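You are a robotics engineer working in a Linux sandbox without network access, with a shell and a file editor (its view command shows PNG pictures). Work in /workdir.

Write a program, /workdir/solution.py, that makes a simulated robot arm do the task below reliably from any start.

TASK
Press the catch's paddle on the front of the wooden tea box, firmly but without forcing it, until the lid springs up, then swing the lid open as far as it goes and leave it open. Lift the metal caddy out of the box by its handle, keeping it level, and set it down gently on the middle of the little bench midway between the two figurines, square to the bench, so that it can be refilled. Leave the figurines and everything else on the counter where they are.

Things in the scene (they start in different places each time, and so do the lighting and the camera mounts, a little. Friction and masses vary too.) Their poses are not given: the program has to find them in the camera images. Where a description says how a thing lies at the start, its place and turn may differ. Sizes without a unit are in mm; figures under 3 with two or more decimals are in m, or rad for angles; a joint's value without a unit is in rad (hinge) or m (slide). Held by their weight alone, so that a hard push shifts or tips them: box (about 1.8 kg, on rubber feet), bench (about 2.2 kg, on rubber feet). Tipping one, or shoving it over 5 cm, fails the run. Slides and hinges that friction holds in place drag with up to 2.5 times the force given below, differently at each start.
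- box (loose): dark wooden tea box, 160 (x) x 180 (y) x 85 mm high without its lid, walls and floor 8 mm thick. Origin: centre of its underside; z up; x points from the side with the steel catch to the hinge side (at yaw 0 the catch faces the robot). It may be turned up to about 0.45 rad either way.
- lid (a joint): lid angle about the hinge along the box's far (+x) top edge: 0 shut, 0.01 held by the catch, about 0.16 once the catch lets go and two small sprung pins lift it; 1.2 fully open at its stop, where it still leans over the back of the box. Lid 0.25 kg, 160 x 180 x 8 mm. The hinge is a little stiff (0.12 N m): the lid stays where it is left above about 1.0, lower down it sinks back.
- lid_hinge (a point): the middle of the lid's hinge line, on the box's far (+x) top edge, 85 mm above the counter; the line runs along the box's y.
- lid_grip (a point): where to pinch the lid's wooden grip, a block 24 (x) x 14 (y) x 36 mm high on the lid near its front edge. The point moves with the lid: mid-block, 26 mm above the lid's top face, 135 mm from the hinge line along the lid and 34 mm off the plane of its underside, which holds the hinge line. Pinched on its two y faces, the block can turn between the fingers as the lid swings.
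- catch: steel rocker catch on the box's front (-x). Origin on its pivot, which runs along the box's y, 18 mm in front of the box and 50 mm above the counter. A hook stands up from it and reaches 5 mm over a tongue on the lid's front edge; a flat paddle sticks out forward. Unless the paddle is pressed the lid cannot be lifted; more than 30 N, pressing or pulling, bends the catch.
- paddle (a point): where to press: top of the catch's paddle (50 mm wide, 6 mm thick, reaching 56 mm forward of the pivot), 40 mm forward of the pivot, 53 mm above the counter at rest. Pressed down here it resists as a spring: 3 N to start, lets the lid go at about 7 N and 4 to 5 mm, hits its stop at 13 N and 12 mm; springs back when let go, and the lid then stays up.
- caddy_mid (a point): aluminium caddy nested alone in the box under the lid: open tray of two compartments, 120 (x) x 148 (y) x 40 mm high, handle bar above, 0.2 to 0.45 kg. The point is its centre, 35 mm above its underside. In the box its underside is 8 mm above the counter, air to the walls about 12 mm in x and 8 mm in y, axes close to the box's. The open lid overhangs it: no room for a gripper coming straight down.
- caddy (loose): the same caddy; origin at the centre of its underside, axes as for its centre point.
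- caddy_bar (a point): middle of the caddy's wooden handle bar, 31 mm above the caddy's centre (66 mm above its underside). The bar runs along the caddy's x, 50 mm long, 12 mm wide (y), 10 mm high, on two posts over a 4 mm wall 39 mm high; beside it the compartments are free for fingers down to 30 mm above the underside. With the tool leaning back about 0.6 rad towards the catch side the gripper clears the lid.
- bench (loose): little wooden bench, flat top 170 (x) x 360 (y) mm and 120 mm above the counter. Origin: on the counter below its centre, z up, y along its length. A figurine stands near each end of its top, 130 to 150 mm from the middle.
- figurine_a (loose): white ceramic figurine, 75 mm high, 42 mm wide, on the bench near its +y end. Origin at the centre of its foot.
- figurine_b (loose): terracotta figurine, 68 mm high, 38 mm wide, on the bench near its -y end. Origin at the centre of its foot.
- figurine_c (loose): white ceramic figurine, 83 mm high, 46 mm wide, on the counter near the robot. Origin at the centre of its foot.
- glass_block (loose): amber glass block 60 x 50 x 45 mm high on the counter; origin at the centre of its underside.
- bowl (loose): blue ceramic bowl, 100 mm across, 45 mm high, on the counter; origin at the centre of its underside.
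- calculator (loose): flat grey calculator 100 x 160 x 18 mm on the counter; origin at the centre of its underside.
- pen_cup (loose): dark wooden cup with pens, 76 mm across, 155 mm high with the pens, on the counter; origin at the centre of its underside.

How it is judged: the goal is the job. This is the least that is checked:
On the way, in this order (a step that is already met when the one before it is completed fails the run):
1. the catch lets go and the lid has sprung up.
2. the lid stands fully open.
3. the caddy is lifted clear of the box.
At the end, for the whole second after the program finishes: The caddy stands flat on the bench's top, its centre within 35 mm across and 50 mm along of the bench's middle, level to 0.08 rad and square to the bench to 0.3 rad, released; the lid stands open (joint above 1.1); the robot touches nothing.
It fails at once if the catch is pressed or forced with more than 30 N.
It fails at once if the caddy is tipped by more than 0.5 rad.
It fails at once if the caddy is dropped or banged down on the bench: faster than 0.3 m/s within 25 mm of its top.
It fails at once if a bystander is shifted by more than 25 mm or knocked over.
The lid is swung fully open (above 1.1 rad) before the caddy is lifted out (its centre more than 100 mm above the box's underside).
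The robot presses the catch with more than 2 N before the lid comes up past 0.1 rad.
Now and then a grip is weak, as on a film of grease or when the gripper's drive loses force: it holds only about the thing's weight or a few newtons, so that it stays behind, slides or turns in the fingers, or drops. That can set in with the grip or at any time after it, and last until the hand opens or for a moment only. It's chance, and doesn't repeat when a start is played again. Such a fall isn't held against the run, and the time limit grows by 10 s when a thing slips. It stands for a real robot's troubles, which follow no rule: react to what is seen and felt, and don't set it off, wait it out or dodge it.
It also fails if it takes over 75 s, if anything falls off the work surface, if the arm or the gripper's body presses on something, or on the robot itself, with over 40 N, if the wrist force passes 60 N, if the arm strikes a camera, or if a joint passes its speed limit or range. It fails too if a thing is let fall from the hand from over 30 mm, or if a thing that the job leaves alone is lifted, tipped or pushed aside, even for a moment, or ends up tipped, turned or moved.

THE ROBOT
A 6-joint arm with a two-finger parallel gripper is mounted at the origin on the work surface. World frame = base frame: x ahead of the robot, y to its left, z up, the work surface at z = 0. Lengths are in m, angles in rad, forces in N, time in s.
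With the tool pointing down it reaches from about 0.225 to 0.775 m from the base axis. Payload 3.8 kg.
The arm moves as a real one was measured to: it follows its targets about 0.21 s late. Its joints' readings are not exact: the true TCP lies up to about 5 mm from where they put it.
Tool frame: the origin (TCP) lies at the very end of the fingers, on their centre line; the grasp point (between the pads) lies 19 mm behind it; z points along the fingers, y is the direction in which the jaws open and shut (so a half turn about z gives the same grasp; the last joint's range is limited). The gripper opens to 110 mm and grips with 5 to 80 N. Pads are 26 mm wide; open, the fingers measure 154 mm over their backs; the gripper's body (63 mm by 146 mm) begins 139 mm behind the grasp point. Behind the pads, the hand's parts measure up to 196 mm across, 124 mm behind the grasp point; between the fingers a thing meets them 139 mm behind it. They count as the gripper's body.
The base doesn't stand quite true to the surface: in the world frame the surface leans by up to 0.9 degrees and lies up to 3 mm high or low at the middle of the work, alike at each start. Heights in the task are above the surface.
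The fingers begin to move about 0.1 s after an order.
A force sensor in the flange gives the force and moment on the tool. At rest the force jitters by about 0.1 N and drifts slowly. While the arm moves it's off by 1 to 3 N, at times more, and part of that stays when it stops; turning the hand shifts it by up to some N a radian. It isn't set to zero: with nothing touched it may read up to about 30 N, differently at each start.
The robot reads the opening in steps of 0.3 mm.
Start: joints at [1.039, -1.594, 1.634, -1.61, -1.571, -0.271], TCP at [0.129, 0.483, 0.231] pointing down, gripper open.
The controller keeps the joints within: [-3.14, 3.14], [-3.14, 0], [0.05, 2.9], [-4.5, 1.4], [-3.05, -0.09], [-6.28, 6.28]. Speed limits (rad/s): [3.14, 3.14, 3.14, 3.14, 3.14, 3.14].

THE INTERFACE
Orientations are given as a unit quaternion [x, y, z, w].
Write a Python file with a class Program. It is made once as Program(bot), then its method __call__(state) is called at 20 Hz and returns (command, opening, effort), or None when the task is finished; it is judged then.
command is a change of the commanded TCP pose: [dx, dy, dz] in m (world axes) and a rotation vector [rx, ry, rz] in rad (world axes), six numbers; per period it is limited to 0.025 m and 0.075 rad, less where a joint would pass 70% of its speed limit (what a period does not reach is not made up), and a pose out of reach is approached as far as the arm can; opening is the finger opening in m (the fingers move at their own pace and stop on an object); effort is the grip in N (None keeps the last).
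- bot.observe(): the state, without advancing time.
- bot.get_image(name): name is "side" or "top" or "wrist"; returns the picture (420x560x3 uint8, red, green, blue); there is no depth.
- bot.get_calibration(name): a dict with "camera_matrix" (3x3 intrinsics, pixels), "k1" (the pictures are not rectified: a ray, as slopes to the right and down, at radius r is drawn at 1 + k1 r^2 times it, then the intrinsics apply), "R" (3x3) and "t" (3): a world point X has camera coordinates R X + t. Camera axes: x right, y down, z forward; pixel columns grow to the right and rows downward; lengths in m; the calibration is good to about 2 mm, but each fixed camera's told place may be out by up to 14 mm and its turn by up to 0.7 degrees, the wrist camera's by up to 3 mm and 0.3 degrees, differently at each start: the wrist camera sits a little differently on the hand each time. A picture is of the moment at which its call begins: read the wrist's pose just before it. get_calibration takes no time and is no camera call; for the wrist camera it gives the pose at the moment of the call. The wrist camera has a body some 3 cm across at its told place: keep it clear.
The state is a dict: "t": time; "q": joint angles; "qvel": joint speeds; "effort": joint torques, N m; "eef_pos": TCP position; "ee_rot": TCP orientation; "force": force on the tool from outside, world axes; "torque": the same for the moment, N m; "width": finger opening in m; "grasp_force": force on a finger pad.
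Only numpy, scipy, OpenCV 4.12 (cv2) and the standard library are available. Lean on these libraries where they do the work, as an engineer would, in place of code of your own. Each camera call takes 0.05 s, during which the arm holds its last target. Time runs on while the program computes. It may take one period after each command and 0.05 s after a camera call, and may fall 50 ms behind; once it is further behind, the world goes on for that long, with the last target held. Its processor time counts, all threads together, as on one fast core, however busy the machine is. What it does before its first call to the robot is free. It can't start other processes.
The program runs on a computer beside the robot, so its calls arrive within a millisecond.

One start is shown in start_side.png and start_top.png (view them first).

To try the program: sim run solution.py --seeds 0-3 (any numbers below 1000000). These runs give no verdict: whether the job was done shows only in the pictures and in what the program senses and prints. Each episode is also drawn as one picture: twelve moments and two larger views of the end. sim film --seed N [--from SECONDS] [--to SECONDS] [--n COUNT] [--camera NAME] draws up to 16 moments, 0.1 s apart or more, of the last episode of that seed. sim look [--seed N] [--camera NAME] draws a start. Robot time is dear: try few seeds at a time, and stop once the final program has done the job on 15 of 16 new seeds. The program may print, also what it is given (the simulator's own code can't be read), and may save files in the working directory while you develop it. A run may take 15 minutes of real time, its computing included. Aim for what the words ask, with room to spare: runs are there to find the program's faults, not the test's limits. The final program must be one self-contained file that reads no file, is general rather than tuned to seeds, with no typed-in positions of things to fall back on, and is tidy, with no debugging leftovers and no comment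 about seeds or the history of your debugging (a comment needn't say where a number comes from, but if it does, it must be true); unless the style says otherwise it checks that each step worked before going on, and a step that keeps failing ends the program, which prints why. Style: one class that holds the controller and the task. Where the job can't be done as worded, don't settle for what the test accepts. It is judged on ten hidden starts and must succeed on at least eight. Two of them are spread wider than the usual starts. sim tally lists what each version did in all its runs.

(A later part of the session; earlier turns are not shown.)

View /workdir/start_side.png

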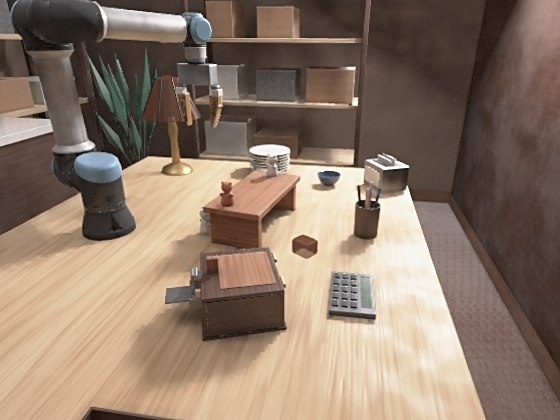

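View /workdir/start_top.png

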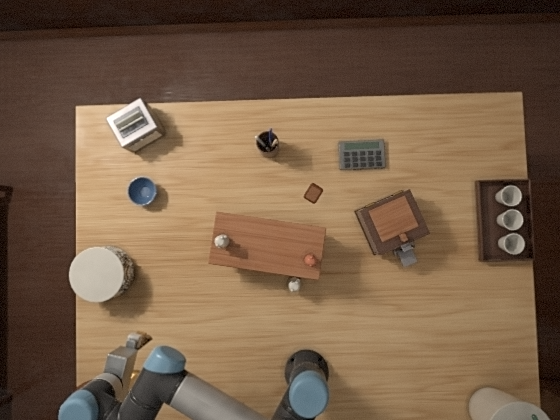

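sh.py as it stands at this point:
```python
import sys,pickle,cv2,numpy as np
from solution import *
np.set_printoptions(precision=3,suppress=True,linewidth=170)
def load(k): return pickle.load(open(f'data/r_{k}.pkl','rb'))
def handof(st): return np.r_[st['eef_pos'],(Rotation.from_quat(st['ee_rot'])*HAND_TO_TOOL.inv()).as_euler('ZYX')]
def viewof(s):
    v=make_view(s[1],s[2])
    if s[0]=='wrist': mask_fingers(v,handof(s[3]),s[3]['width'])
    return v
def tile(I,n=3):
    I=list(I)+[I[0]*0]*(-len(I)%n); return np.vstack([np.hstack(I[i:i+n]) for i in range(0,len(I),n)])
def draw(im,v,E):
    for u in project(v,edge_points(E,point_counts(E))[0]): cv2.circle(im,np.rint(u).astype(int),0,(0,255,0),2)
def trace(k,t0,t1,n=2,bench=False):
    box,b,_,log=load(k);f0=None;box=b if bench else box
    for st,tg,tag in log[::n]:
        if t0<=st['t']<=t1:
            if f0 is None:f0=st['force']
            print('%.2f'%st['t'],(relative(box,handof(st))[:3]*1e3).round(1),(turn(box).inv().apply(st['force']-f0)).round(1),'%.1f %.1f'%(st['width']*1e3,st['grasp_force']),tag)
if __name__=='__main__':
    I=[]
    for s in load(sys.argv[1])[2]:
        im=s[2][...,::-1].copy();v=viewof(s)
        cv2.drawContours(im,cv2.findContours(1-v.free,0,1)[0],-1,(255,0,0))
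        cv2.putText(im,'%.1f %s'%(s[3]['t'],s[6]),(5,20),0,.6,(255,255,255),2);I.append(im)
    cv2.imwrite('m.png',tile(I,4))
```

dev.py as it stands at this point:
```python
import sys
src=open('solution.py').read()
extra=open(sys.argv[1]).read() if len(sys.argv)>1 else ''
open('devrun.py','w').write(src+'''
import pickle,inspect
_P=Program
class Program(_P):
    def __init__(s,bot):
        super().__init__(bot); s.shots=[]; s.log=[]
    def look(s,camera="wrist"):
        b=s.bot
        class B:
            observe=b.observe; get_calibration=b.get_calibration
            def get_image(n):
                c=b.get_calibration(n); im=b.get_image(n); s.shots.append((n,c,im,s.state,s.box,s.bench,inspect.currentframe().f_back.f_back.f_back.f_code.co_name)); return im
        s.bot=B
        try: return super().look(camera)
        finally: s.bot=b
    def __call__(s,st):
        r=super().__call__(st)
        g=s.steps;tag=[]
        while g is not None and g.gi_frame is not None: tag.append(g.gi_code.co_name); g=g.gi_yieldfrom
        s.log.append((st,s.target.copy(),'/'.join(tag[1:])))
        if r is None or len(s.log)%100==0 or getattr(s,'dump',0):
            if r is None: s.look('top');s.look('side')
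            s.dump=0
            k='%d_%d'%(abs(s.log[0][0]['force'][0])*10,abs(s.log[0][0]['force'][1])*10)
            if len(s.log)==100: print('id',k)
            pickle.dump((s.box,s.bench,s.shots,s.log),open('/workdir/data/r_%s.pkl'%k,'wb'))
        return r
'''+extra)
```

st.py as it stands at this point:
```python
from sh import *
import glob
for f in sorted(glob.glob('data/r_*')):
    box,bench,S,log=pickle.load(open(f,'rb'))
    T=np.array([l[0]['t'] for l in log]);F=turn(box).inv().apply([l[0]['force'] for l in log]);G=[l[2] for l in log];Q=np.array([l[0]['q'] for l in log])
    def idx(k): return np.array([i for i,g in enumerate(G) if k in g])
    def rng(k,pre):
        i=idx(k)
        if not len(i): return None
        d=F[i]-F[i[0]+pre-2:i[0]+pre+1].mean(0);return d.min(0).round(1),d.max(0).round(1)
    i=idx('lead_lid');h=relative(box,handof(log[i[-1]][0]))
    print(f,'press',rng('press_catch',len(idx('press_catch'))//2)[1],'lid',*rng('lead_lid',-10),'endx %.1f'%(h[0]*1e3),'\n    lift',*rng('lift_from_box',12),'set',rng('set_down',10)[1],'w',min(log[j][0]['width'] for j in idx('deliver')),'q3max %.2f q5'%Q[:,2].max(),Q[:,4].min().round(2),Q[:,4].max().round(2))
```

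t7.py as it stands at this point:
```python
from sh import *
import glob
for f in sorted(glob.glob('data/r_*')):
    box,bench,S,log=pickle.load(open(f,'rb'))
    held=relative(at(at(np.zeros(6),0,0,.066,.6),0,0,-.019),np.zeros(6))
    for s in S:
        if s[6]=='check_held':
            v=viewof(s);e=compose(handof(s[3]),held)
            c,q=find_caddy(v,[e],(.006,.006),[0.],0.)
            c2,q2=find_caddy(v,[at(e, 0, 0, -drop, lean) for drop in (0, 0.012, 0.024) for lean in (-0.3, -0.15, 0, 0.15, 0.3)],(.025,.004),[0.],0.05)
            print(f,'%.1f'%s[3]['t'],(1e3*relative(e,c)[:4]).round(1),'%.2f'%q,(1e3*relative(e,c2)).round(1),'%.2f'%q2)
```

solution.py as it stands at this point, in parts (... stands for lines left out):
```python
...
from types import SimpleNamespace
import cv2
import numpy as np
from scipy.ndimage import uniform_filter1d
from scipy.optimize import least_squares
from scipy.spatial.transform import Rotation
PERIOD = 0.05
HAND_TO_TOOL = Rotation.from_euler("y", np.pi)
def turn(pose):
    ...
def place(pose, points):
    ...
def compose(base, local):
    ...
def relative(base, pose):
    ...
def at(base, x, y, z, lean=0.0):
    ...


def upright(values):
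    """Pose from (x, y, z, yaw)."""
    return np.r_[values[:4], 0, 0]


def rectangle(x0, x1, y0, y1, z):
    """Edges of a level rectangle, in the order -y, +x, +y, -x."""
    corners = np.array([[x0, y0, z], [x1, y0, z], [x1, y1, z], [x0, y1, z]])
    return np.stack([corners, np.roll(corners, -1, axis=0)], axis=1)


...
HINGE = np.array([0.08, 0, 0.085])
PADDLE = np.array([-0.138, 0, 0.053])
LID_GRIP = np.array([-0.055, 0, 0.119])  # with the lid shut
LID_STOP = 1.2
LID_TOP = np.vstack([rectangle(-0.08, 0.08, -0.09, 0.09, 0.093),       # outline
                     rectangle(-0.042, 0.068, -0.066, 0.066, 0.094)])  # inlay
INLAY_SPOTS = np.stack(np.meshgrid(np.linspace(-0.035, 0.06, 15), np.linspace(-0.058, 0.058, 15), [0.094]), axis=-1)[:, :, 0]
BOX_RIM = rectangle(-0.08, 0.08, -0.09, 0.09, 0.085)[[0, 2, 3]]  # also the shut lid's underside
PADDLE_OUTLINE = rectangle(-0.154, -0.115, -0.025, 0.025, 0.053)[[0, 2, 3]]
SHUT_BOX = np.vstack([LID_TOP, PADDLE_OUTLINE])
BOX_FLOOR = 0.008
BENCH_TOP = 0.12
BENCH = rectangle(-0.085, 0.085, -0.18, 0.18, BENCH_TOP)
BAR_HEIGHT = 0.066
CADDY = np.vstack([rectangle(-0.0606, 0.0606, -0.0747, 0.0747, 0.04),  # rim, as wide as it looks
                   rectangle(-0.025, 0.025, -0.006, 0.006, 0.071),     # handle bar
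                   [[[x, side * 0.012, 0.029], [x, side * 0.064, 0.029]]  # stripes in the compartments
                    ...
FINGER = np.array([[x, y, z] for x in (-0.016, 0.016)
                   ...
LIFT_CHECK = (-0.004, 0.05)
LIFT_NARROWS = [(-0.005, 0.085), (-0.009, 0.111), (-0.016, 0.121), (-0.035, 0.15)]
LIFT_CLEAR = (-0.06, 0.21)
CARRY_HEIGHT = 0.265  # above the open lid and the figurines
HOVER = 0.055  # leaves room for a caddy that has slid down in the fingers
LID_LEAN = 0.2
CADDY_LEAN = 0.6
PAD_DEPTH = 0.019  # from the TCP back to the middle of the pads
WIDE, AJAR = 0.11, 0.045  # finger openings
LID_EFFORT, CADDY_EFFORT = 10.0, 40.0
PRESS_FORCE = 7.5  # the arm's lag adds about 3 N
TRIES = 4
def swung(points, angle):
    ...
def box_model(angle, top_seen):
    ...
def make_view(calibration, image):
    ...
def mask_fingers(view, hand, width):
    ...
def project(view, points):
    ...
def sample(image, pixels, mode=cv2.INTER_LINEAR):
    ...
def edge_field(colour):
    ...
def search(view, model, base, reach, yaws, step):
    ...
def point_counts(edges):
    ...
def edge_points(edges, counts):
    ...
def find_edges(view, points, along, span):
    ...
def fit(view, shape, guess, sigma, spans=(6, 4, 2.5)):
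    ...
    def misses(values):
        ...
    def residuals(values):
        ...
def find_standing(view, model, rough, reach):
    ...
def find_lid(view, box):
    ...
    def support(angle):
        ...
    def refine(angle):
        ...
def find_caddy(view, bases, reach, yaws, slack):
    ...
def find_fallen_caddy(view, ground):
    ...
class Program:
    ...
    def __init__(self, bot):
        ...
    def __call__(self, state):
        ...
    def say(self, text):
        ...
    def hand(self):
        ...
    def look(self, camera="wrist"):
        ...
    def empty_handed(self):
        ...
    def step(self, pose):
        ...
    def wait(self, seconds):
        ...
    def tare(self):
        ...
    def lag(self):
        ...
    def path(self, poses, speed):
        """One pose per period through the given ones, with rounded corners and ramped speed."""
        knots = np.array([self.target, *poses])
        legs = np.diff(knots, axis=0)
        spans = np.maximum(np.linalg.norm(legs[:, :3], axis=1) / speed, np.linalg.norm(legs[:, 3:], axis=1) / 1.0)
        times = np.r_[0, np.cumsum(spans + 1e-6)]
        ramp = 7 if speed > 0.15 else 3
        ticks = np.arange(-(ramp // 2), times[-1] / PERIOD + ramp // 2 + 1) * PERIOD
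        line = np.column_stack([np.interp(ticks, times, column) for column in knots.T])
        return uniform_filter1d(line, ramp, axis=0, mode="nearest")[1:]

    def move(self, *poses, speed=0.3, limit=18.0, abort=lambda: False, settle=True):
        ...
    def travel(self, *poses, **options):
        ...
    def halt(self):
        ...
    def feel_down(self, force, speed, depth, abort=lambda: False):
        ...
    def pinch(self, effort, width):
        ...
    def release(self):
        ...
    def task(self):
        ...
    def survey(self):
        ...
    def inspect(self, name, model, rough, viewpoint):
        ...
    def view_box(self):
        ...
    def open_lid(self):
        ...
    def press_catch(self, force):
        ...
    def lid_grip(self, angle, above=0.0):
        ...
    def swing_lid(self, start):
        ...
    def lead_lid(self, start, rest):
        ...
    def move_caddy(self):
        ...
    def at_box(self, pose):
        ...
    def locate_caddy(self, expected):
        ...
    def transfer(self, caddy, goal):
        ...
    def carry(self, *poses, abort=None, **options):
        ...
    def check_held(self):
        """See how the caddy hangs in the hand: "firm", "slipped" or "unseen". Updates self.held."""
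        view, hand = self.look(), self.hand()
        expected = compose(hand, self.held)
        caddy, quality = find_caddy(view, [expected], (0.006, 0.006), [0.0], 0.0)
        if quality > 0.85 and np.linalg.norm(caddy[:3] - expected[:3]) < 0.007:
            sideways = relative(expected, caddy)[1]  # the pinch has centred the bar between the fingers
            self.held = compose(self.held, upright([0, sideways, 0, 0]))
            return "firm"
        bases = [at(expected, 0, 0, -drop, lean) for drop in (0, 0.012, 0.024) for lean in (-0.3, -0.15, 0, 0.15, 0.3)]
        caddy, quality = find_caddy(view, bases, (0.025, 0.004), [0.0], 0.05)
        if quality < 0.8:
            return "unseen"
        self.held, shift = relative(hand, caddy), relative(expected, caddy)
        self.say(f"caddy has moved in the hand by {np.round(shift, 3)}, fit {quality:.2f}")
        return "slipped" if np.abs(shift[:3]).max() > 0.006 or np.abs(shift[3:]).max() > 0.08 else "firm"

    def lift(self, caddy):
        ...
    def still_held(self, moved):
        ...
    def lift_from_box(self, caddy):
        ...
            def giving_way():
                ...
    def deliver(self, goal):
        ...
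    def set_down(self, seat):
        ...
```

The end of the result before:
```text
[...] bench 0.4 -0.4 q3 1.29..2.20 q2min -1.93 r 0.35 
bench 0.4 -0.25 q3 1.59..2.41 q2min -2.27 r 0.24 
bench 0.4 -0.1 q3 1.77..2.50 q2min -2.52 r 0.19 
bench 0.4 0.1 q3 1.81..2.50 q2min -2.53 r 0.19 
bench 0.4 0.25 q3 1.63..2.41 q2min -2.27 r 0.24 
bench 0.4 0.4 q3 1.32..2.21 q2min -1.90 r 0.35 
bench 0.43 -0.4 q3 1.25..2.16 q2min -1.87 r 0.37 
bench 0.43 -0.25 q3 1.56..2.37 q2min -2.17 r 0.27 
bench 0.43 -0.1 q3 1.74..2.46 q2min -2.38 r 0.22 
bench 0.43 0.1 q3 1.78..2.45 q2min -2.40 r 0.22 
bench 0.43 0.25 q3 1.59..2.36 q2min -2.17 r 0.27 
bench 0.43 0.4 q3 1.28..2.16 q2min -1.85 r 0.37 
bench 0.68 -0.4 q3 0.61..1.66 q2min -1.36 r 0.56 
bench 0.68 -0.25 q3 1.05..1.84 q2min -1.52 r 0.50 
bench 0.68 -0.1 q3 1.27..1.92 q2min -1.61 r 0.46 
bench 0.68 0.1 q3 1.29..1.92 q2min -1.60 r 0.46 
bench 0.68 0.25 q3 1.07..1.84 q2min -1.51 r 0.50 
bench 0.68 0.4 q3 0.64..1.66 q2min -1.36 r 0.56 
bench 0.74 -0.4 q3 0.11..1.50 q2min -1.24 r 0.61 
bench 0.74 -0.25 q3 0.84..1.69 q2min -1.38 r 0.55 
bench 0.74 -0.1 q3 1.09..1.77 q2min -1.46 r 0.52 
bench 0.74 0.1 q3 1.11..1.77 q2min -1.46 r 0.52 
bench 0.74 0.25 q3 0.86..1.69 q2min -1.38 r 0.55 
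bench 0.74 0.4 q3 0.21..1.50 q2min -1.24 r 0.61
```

```bash
cd /workdir; python3 - <<'E'
s=open('solution.py').read()
def rep(a,b):
    global s
    assert s.count(a)==1,a
    s=s.replace(a,b)
rep("""        bases = [at(expected, 0, 0, -drop, lean) for drop in (0, 0.012, 0.024) for lean in (-0.3, -0.15, 0, 0.15, 0.3)]
""","""        bases = [at(at(expected, 0, 0, BAR_HEIGHT - drop, swing), 0, 0, -BAR_HEIGHT)
                 for drop in (0, 0.012, 0.024) for swing in (-0.3, -0.15, 0, 0.15, 0.3)]
""")
rep("(0.025, 0.004)","(0.008, 0.004)")
rep("""        legs = np.diff(knots, axis=0)
        spans = np.maximum(np.linalg.norm(legs[:, :3], axis=1) / speed, np.linalg.norm(legs[:, 3:], axis=1) / 1.0)
        times = np.r_[0, np.cumsum(spans + 1e-6)]
""","""        times = np.r_[0, np.cumsum([leg_time(a, b, speed) for a, b in zip(knots, knots[1:])])]
""")
rep("def rectangle(",'''def leg_time(a, b, speed):
    """Seconds for a straight move of the hand; longer where the wrist nears the base axis and joint 1 would race."""
    wrist = np.array([place(pose, [0, 0, WRIST_BEHIND_TCP])[:2] for pose in np.linspace(a, b, 9)])
    lever = np.sqrt(np.maximum((wrist ** 2).sum(axis=1) - WRIST_SIDE_OFFSET ** 2, 0.05 ** 2))
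    base_turn = 8 * np.max(np.linalg.norm(np.diff(wrist, axis=0), axis=1) / np.minimum(lever[1:], lever[:-1]))
    return max(np.linalg.norm((b - a)[:3]) / speed, np.linalg.norm((b - a)[3:]) / HAND_RATE, base_turn / BASE_RATE, 1e-6)


def rectangle(''')
rep('np.pi)\n\n\n# -----','np.pi)\nWRIST_BEHIND_TCP, WRIST_SIDE_OFFSET = 0.341, 0.133\nHAND_RATE, BASE_RATE = 1.0, 1.8  # rad/s\n\n\n# -----')
open('solution.py','w').write(s)
E
sed -i 's/at(e, 0, 0, -drop, lean)/at(at(e,0,0,.066-drop,lean),0,0,-.066)/; s/(.025,.004)/(.008,.004)/' t7.py; python3 t7.py
rm -f looks.txt; for s in $(seq 100 139); do sim look --seed $s --camera top >> looks.txt; done
cat > t8.py <<'E'
from sh import *
c=pickle.load(open('data/start0.pkl','rb'))['top'][0];I=[]
for l in open('looks.txt'):
    im=cv2.imread(l.split()[1]);v=make_view(c,im[...,::-1].copy());a=(upright([0.55, 0, 0, 0]), (0.3, 0.6), np.arange(-0.9, 0.91, 0.04),.004);o=[]
    for M in(BENCH,SHUT_BOX):
        v.free[:]=1;p,sc=search(v,M,*a);draw(im,v,place(p,M))
        cv2.fillConvexPoly(v.free,project(v,place(p,M[:4,0]*[1.15,1.1,1])).astype(np.int32),0)
        o+=[p[[0,1,3]],'%.2f/%.2f'%(sc,search(v,M,*a)[1])]
    print(*o);I.append(im[80:330,80:500])
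cv2.imwrite('m.png',tile(I,5))
E
python3 t8.py
```

View /workdir/m.png

```text
data/r_190_15.pkl 26.6 [-0.1  1.1  0.4 -0.7] 1.00 [-0.1  1.2  0.6  2.8 -1.1 11.5] 1.00
data/r_190_15.pkl 32.4 [-0.2  1.3  0.2 -2.1] 0.99 [-0.6  1.4  0.7  3.2 11.  16. ] 1.00
data/r_24_154.pkl 27.1 [-0.4  2.9  0.3 -1.1] 1.00 [-0.3  3.   0.4  2.8 -4.8 13.7] 1.00
data/r_24_154.pkl 44.4 [ 8.3 -0.3  1.2  8.3] 0.73 [  14.5   -1.1    1.7    8.  -267.5  -28.1] 1.00
data/r_37_191.pkl 25.9 [-1.3  0.4  0.6 -5.6] 0.99 [-1.7  0.6  1.4 -0.8  7.7 14.3] 0.99
data/r_37_191.pkl 32.0 [-1.3  0.4  0.1 -4. ] 1.00 [-1.3  0.5  0.1 -1.3 -2.8  9.3] 1.00
data/r_3_8.pkl 32.5 [ 8.9  7.2  0.3 -1.8] 0.79 [ -1.5  -0.9 -30.  -15.4  14.5  10.6] 0.89
data/r_3_8.pkl 32.9 [9.  7.1 0.  0.5] 0.74 [ -1.1  -0.9 -30.6 -14.9   7.1   9.9] 0.91
data/r_3_8.pkl 39.8 [-0.5  2.1  0.1 -6.3] 1.00 [-0.7  2.2  0.4 -1.5  6.8 16.3] 0.99
data/r_3_8.pkl 45.4 [-2.9  0.1 -0.5 -5.7] 0.74 [-0.4  2.  -7.1 -2.7 -8.3  8.7] 1.00
data/r_45_152.pkl 25.7 [-0.6  1.6  0.2 -0.6] 1.00 [-0.8  1.8  0.5  2.9  5.9 12.1] 1.00
data/r_45_152.pkl 31.2 [-0.9  1.8 -0.2 -0.8] 0.99 [-1.2  2.  -0.2  3.3 13.4 13.7] 0.99
data/r_54_282.pkl 27.5 [ 0.   3.5  0.4 -3.4] 0.99 [-0.4  3.6  1.   3.9 11.4 21.6] 1.00
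data/r_54_282.pkl 33.3 [  5.8 -10.5  -0.   -0.5] 0.30 [-18.   -2.3 -23.9   3.1 146.1  12.5] 0.53
data/r_6_59.pkl 26.0 [-0.3  0.6  0.6 -5.2] 1.00 [-0.6  0.7  1.3 -1.5  6.9 12. ] 1.00
data/r_6_59.pkl 31.1 [-0.4  0.8  0.4 -5. ] 0.97 [-0.7  0.9  0.8 -0.6  4.9 12.5] 0.99
data/r_76_0.pkl 26.7 [-0.7  1.2  0.3 -2.7] 1.00 [-0.6  1.4  0.4  2.4 -6.7 17.6] 1.00
data/r_76_0.pkl 32.9 [-1.2  1.2 -0.1  0.2] 0.96 [-1.7  1.3  0.2  2.  24.4  6.1] 0.99
data/r_84_56.pkl 26.1 [-1.2 -0.4  0.2 -3. ] 0.97 [-1.1 -0.3  0.2  0.6 -3.2 10.7] 0.97
data/r_85_216.pkl 26.9 [ 0.2  0.5  0.1 -4.2] 0.96 [ 0.1  0.6  0.2  0.8  4.  15.9] 0.96
data/r_85_216.pkl 32.9 [ 0.1  0.4 -0.2 -3.3] 0.97 [-0.1  0.6 -0.1  1.3 10.8 15.8] 1.00
[ 0.598 -0.192  0.26 ] 0.69/0.54 [ 0.462  0.336 -0.38 ] 0.57/0.44
[ 0.582  0.252 -0.1  ] 0.73/0.45 [ 0.554 -0.208  0.06 ] 0.80/0.40
[ 0.586 -0.184  0.06 ] 0.75/0.50 [ 0.53   0.324 -0.14 ] 0.63/0.48
[0.466 0.088 0.1  ] 0.84/0.39 [ 0.634 -0.228  0.3  ] 0.72/0.34
[ 0.438 -0.212 -0.06 ] 0.83/0.53 [ 0.538  0.26  -0.34 ] 0.69/0.37
[ 0.418 -0.176 -0.02 ] 0.66/0.48 [ 0.574  0.24  -0.02 ] 0.76/0.34
[ 0.598  0.28  -0.02 ] 0.68/0.47 [ 0.57  -0.172  0.22 ] 0.67/0.46
[ 0.638 -0.252  0.3  ] 0.74/0.46 [0.502 0.316 0.22 ] 0.71/0.37
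[ 0.422 -0.364  0.18 ] 0.73/0.47 [ 0.55   0.108 -0.18 ] 0.78/0.43
[ 0.442  0.288 -0.02 ] 0.76/0.49 [ 0.614 -0.164 -0.18 ] 0.69/0.34
[0.626 0.3   0.1  ] 0.72/0.50 [ 0.554 -0.16  -0.02 ] 0.75/0.51
[ 0.63  -0.264  0.26 ] 0.68/0.48 [0.574 0.272 0.14 ] 0.71/0.45
[ 0.486 -0.216 -0.18 ] 0.70/0.49 [ 0.59  0.24 -0.46] 0.66/0.38
[ 0.51 -0.2  -0.22] 0.75/0.46 [0.558 0.14  0.1  ] 0.67/0.44
[ 0.622  0.172 -0.02 ] 0.76/0.55 [ 0.558 -0.256  0.14 ] 0.70/0.43
[ 0.658  0.332 -0.06 ] 0.72/0.40 [ 0.582 -0.224  0.3  ] 0.76/0.35
[ 0.498 -0.344  0.06 ] 0.77/0.42 [0.47  0.324 0.42 ] 0.72/0.38
[ 0.51  -0.256 -0.06 ] 0.65/0.47 [ 0.51  0.22 -0.14] 0.73/0.47
[0.698 0.18  0.3  ] 0.77/0.44 [ 0.522 -0.372 -0.22 ] 0.69/0.38
[ 0.47  -0.288 -0.3  ] 0.79/0.49 [ 0.634  0.108 -0.34 ] 0.71/0.39
[ 0.658 -0.196 -0.06 ] 0.75/0.53 [0.582 0.176 0.14 ] 0.68/0.46
[ 0.538 -0.256 -0.06 ] 0.79/0.53 [0.594 0.1   0.06 ] 0.63/0.46
[ 0.53 -0.34 -0.26] 0.62/0.49 [ 0.646  0.084 -0.26 ] 0.60/0.39
[ 0.438  0.16  -0.14 ] 0.71/0.48 [ 0.51  -0.292 -0.3  ] 0.63/0.36
[0.618 0.26  0.06 ] 0.70/0.49 [ 0.622 -0.14   0.22 ] 0.69/0.39
[ 0.554 -0.192  0.22 ] 0.73/0.48 [ 0.618  0.1   -0.26 ] 0.66/0.35
[ 0.43 -0.2   0.26] 0.78/0.54 [0.546 0.204 0.42 ] 0.64/0.35
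[ 0.522 -0.188  0.18 ] 0.67/0.48 [0.53 0.14 0.34] 0.67/0.40
[0.522 0.26  0.18 ] 0.76/0.55 [ 0.562 -0.168 -0.1  ] 0.64/0.35
[ 0.462  0.272 -0.06 ] 0.77/0.47 [ 0.546 -0.18   0.38 ] 0.74/0.48
[ 0.466  0.232 -0.02 ] 0.73/0.56 [ 0.514 -0.188 -0.1  ] 0.64/0.47
[ 0.442 -0.244  0.02 ] 0.82/0.56 [ 0.582  0.092 -0.34 ] 0.71/0.39
[0.414 0.268 0.26 ] 0.74/0.52 [ 0.538 -0.316  0.34 ] 0.70/0.50
[ 0.562 -0.28   0.22 ] 0.82/0.50 [0.534 0.132 0.06 ] 0.67/0.44
[0.482 0.168 0.1  ] 0.77/0.52 [ 0.574 -0.216  0.26 ] 0.71/0.41
[ 0.55  -0.256  0.02 ] 0.70/0.50 [0.526 0.244 0.42 ] 0.69/0.49
[ 0.638 -0.22  -0.18 ] 0.84/0.46 [ 0.586  0.084 -0.1  ] 0.70/0.42
[ 0.47  -0.324 -0.1  ] 0.70/0.49 [0.582 0.088 0.14 ] 0.66/0.34
[ 0.57  -0.168 -0.18 ] 0.78/0.46 [0.562 0.156 0.42 ] 0.63/0.44
[ 0.638 -0.264 -0.22 ] 0.68/0.51 [ 0.55   0.176 -0.42 ] 0.65/0.36
```

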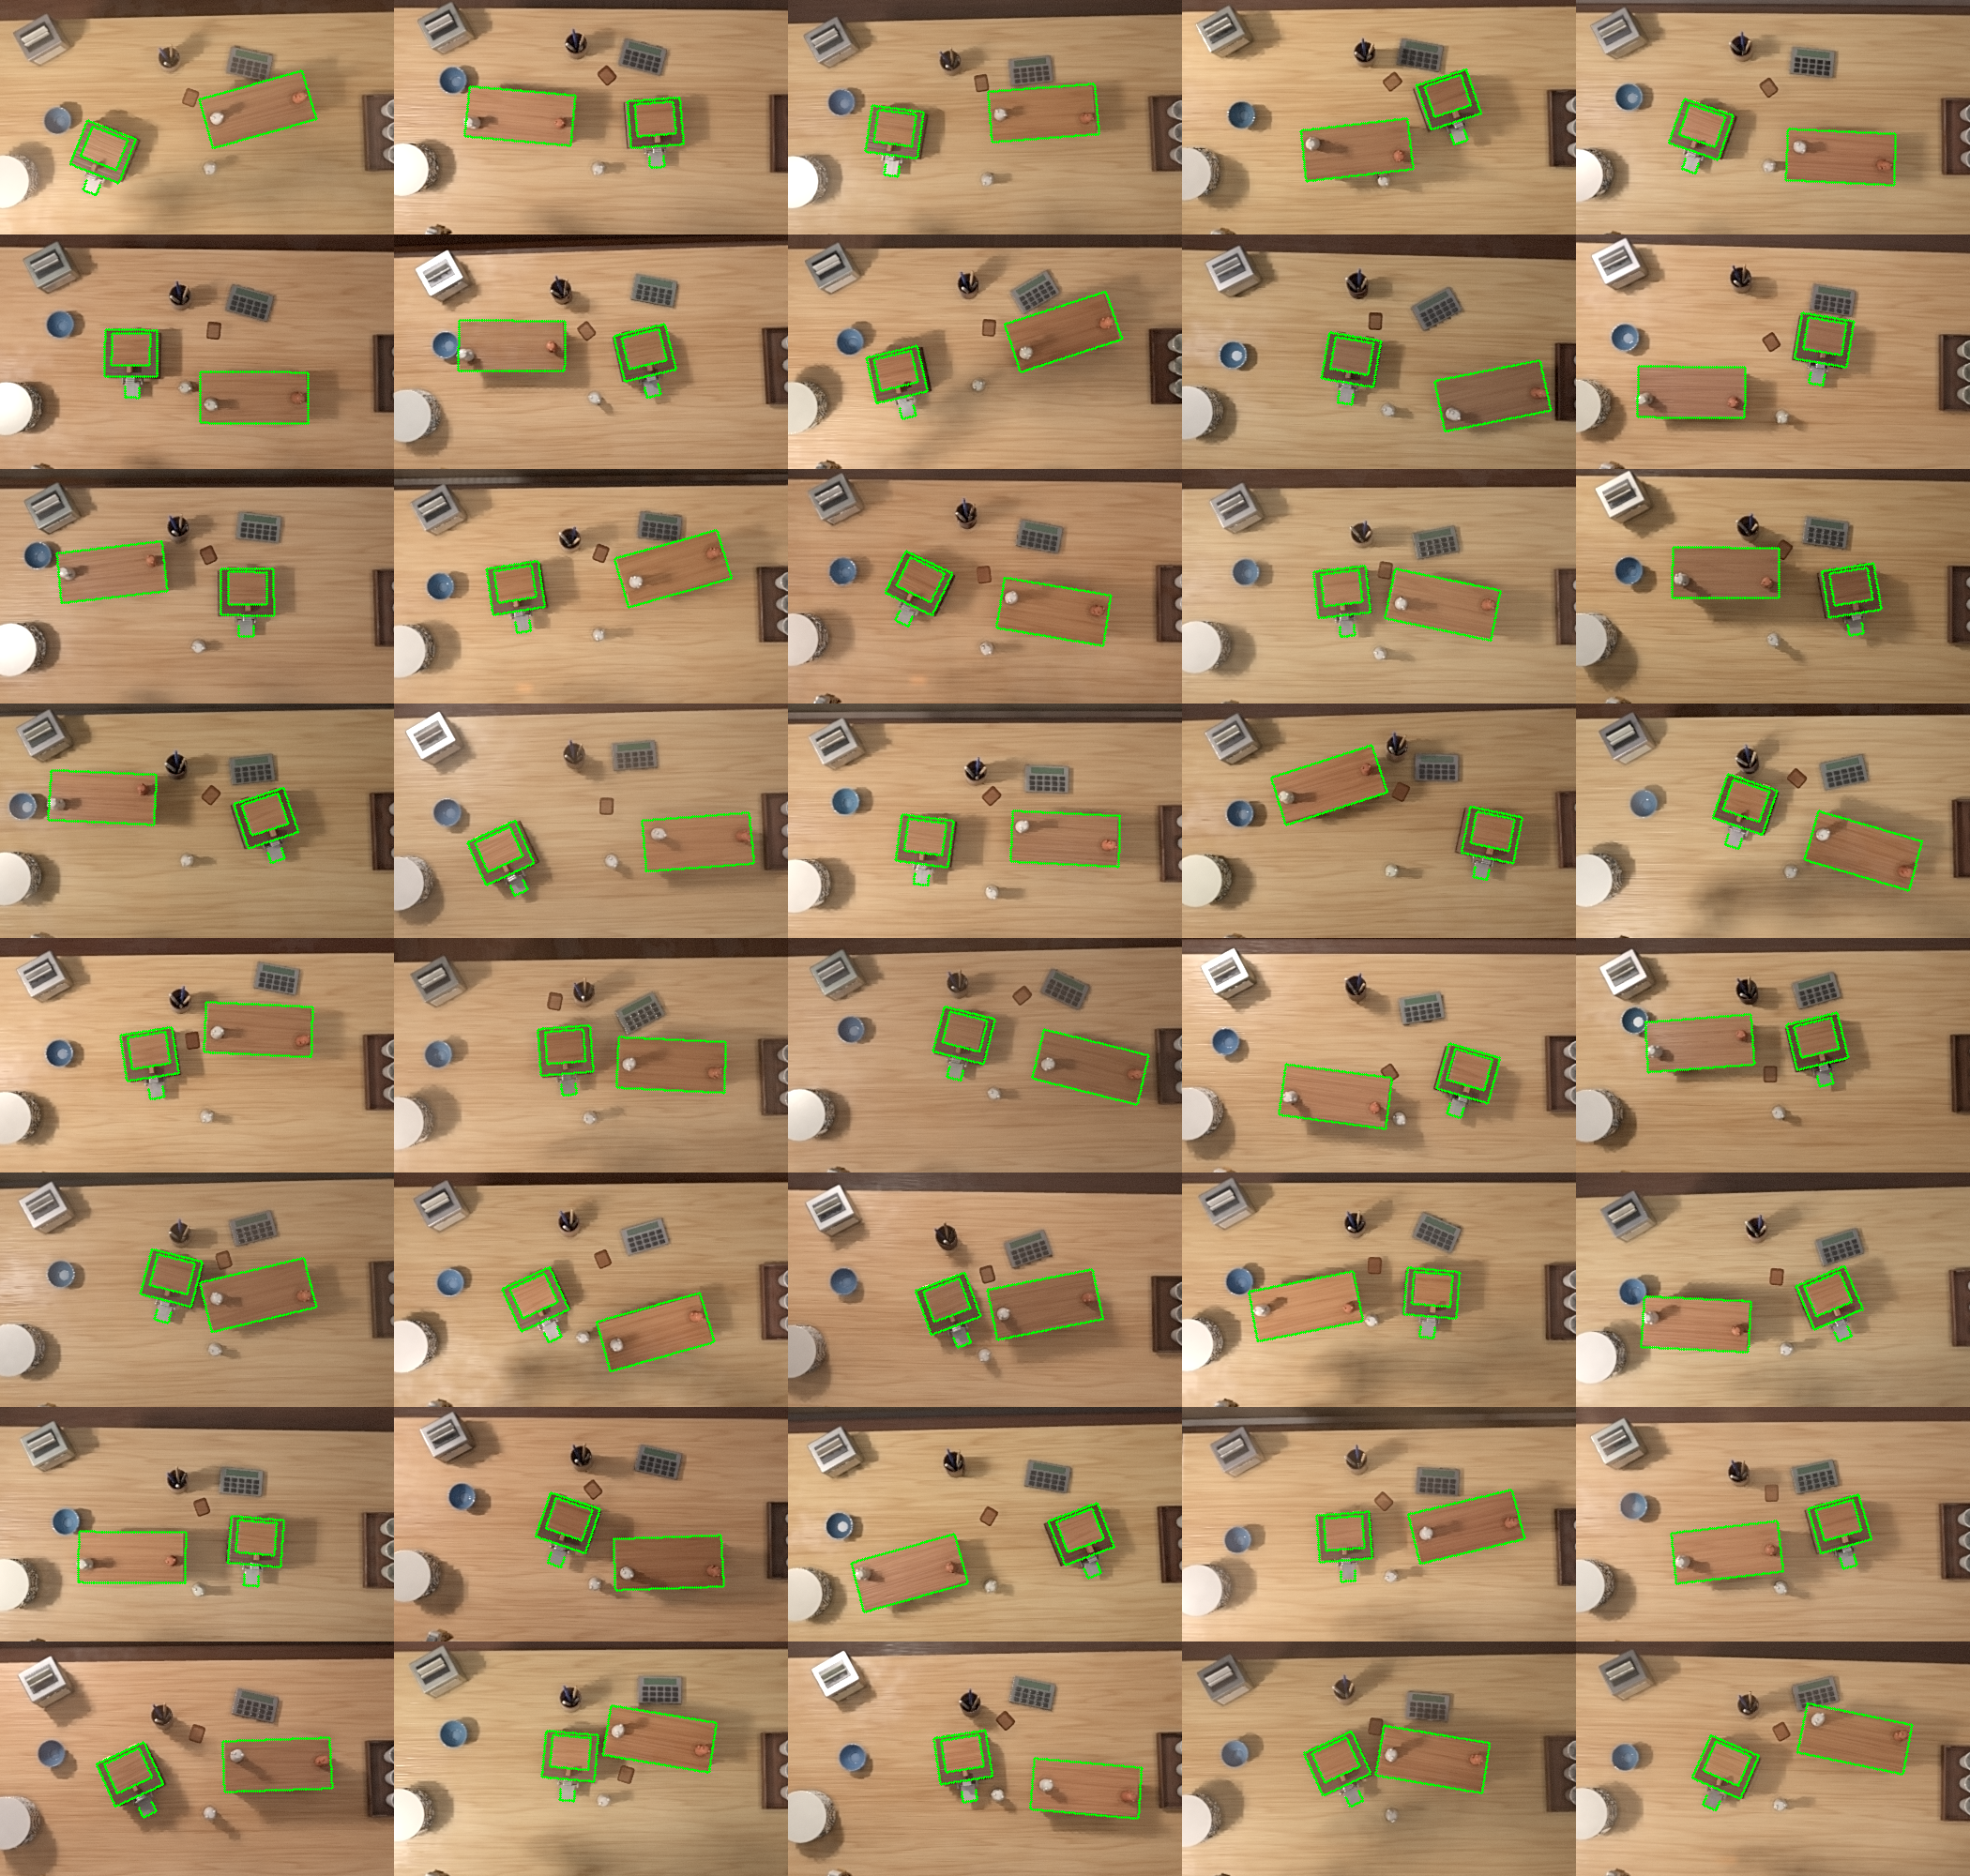

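```bash
cd /workdir; rm data/r_*; cat > inj2.py <<'E'
_Q=Program
class Program(_Q):
    n=0;fake=0
    def __call__(s,st):
        if s.fake and s.opening==0: st=dict(st,width=st['width']-.002)
        elif s.fake: s.fake=0
        r=super().__call__(st)
        if r is None or s.box is None: return r
        tag=s.log[-1][2];h=relative(s.box,s.hand());b=relative(s.bench,s.hand())
        if s.n==0 and 'lift_from_box' in tag and h[2]>ZZ: s.n=1;s.fake=1;s.say('FAKE width change')
        if s.n==1 and 'deliver' in tag and abs(b[1])<.02 and b[2]<.29:
            s.n=2;s.say('BLIP');return r[0],.0125,r[2]
        return r
ZZ=.165
E
python3 dev.py inj2.py; mv devrun.py inj_e.py; sim run inj_e.py --seeds 131; python3 dev.py; sim run devrun.py --seeds 127,118,103,100; python3 st.py
```

```text
seed 131: ran (54.95 s, 1.6 s of it while the program computed)
  peaks (forces smoothed over 0.04 s; joint_speed as a share of its limit): {'wrist_N': 12.16, 'joint_speed': 0.46}
  printed:
    [  4.7 s] bench at [ 0.426 -0.227 -0.002  0.047], fit 0.92
    id 112_213
    [  6.9 s] box at [ 0.557  0.118  0.001 -0.317], fit 0.94
    [ 12.3 s] lid at 0.15 rad, fit 0.86
    [ 21.6 s] lid at 1.21 rad, fit 0.86
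    [ 22.4 s] lid at 1.21 rad, fit 0.82
    [ 22.4 s] caddy at [ 0.561  0.122  0.01  -0.316  0.     0.   ], fit 0.93
    [ 28.0 s] FAKE width change
    [ 33.7 s] the caddy did not come along
    [ 35.8 s] lid at 1.21 rad, fit 0.79
    [ 35.8 s] caddy at [ 0.555  0.122  0.01  -0.333  0.     0.   ], fit 0.95
    [ 44.6 s] BLIP
    [ 50.9 s] caddy at [ 0.426 -0.227  0.118  0.049 -0.     0.   ], fit 0.96
    [ 50.9 s] caddy stands 1 mm from the bench's middle
    [ 53.4 s] lid at 1.21 rad, fit 0.88
    [ 53.4 s] done
seed 131 drawn, picture: /workdir/pics/film_26_131.png
1 run
seed 127: ran (40.1 s, 1.4 s of it while the program computed)
  peaks (forces smoothed over 0.04 s; joint_speed as a share of its limit): {'wrist_N': 12.04, 'joint_speed': 0.37}
  printed:
    [  4.7 s] bench at [ 0.532 -0.187 -0.004  0.188], fit 0.78
    id 76_127
    [  6.6 s] box at [0.531 0.148 0.002 0.368], fit 0.92
    [ 12.2 s] lid at 0.15 rad, fit 0.91
    [ 21.5 s] lid at 1.20 rad, fit 0.74
    [ 22.2 s] lid at 1.20 rad, fit 0.73
    [ 22.2 s] caddy at [ 0.528  0.151  0.011  0.379 -0.     0.   ], fit 0.94
    [ 36.3 s] caddy at [ 0.532 -0.187  0.117  0.185 -0.     0.   ], fit 0.95
    [ 36.3 s] caddy stands 0 mm from the bench's middle
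    [ 38.5 s] lid at 1.20 rad, fit 0.75
    [ 38.5 s] done
seed 118: ran (41.01 s, 1.36 s of it while the program computed)
  peaks (forces smoothed over 0.04 s; joint_speed as a share of its limit): {'wrist_N': 11.51, 'joint_speed': 0.49}
  printed:
    [  3.9 s] bench at [0.678 0.216 0.001 0.25 ], fit 0.94
    id 41_38
    [  6.5 s] box at [ 0.492 -0.343 -0.005 -0.263], fit 0.94
    [ 12.0 s] lid at 0.15 rad, fit 0.90
    [ 21.3 s] lid at 1.21 rad, fit 0.78
    [ 21.9 s] lid at 1.21 rad, fit 0.77
    [ 21.9 s] caddy at [ 0.494 -0.345  0.004 -0.261  0.     0.   ], fit 0.95
    [ 36.5 s] caddy at [ 0.678  0.216  0.122  0.242 -0.     0.   ], fit 0.97
    [ 36.5 s] caddy stands 0 mm from the bench's middle
    [ 39.4 s] lid at 1.21 rad, fit 0.80
    [ 39.4 s] done
seed 103: ran (40.55 s, 1.4 s of it while the program computed)
  peaks (forces smoothed over 0.04 s; joint_speed as a share of its limit): {'wrist_N': 11.05, 'joint_speed': 0.36}
  printed:
    [  3.6 s] bench at [0.437 0.089 0.001 0.095], fit 0.94
    [  5.7 s] box at [ 0.606 -0.231 -0.003  0.322], fit 0.87
    id 39_0
    [ 11.4 s] lid at 0.15 rad, fit 0.93
    [ 20.7 s] lid at 1.20 rad, fit 0.85
    [ 21.2 s] lid at 1.20 rad, fit 0.90
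    [ 21.2 s] caddy at [ 0.606 -0.231  0.005  0.318 -0.     0.   ], fit 0.96
    [ 36.6 s] caddy at [ 0.437  0.089  0.121  0.091 -0.     0.   ], fit 0.98
    [ 36.6 s] caddy stands 1 mm from the bench's middle
    [ 39.0 s] lid at 1.20 rad, fit 0.82
    [ 39.0 s] done
seed 100: ran (43.49 s, 1.39 s of it while the program computed)
  peaks (forces smoothed over 0.04 s; joint_speed as a share of its limit): {'wrist_N': 10.87, 'joint_speed': 0.4}
  printed:
    [  4.9 s] bench at [ 0.592 -0.201 -0.002  0.243], fit 0.92
    id 196_233
    [  7.7 s] box at [ 0.453  0.34   0.005 -0.416], fit 0.91
    [ 13.3 s] lid at 0.15 rad, fit 0.87
    [ 22.7 s] lid at 1.21 rad, fit 0.74
    [ 23.4 s] lid at 1.21 rad, fit 0.74
    [ 23.4 s] caddy at [ 0.452  0.344  0.012 -0.424  0.     0.   ], fit 0.86
    [ 38.8 s] caddy at [ 0.594 -0.201  0.118  0.239 -0.     0.   ], fit 0.96
    [ 38.8 s] caddy stands 2 mm from the bench's middle
    [ 41.9 s] lid at 1.21 rad, fit 0.75
    [ 41.9 s] done
seed 100 drawn, picture: /workdir/pics/film_30_100.png
seed 103 drawn, picture: /workdir/pics/film_30_103.png
seed 118 drawn, picture: /workdir/pics/film_30_118.png
seed 127 drawn, picture: /workdir/pics/film_30_127.png
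4 run
data/r_112_213.pkl press [ 0.9  1.7 11.3] lid [-6.2 -4.9 -5.1] [ 0.9 -1.5  0. ] endx 66.2 
    lift [-1.5 -0.8 -0.7] [0.7 0.6 6.4] set [1.9 0.3 6.9] w 0.009576000000000001 q3max 2.29 q5 -1.85 -0.99
data/r_196_233.pkl press [ 1.3  0.8 10.7] lid [-8.1 -5.2 -4.4] [ 0.  -0.9  2.1] endx 67.5 
    lift [-0.9 -1.  -0.6] [1.  0.6 4.1] set [1.2 0.6 3.3] w 0.009576000000000001 q3max 2.06 q5 -2.13 -1.03
data/r_39_0.pkl press [ 1.3  3.  10.4] lid [-6.8  0.5 -4.6] [-0.7  3.2  2.1] endx 66.5 
    lift [-0.7 -0.8 -0.7] [1.3 1.2 5.5] set [0.3 1.1 6.2] w 0.009576000000000001 q3max 2.45 q5 -1.57 -1.0
data/r_41_38.pkl press [ 1.9  2.1 10.4] lid [-7.9 -4.4 -5.8] [0.1 0.2 0.9] endx 66.6 
    lift [-1.3 -1.1 -0.5] [1.  0.7 4.1] set [1.4 0.7 4.7] w 0.007980000000000001 q3max 2.28 q5 -1.57 -1.11
data/r_76_127.pkl press [ 1.5  2.2 10.8] lid [-8.6 -4.2 -5.5] [ 0.3 -1.3  0.7] endx 66.6 
    lift [-0.8 -1.4 -0.4] [1.  0.5 4.9] set [1.1 1.  4.8] w 0.007980000000000001 q3max 2.44 q5 -1.57 -1.02
```

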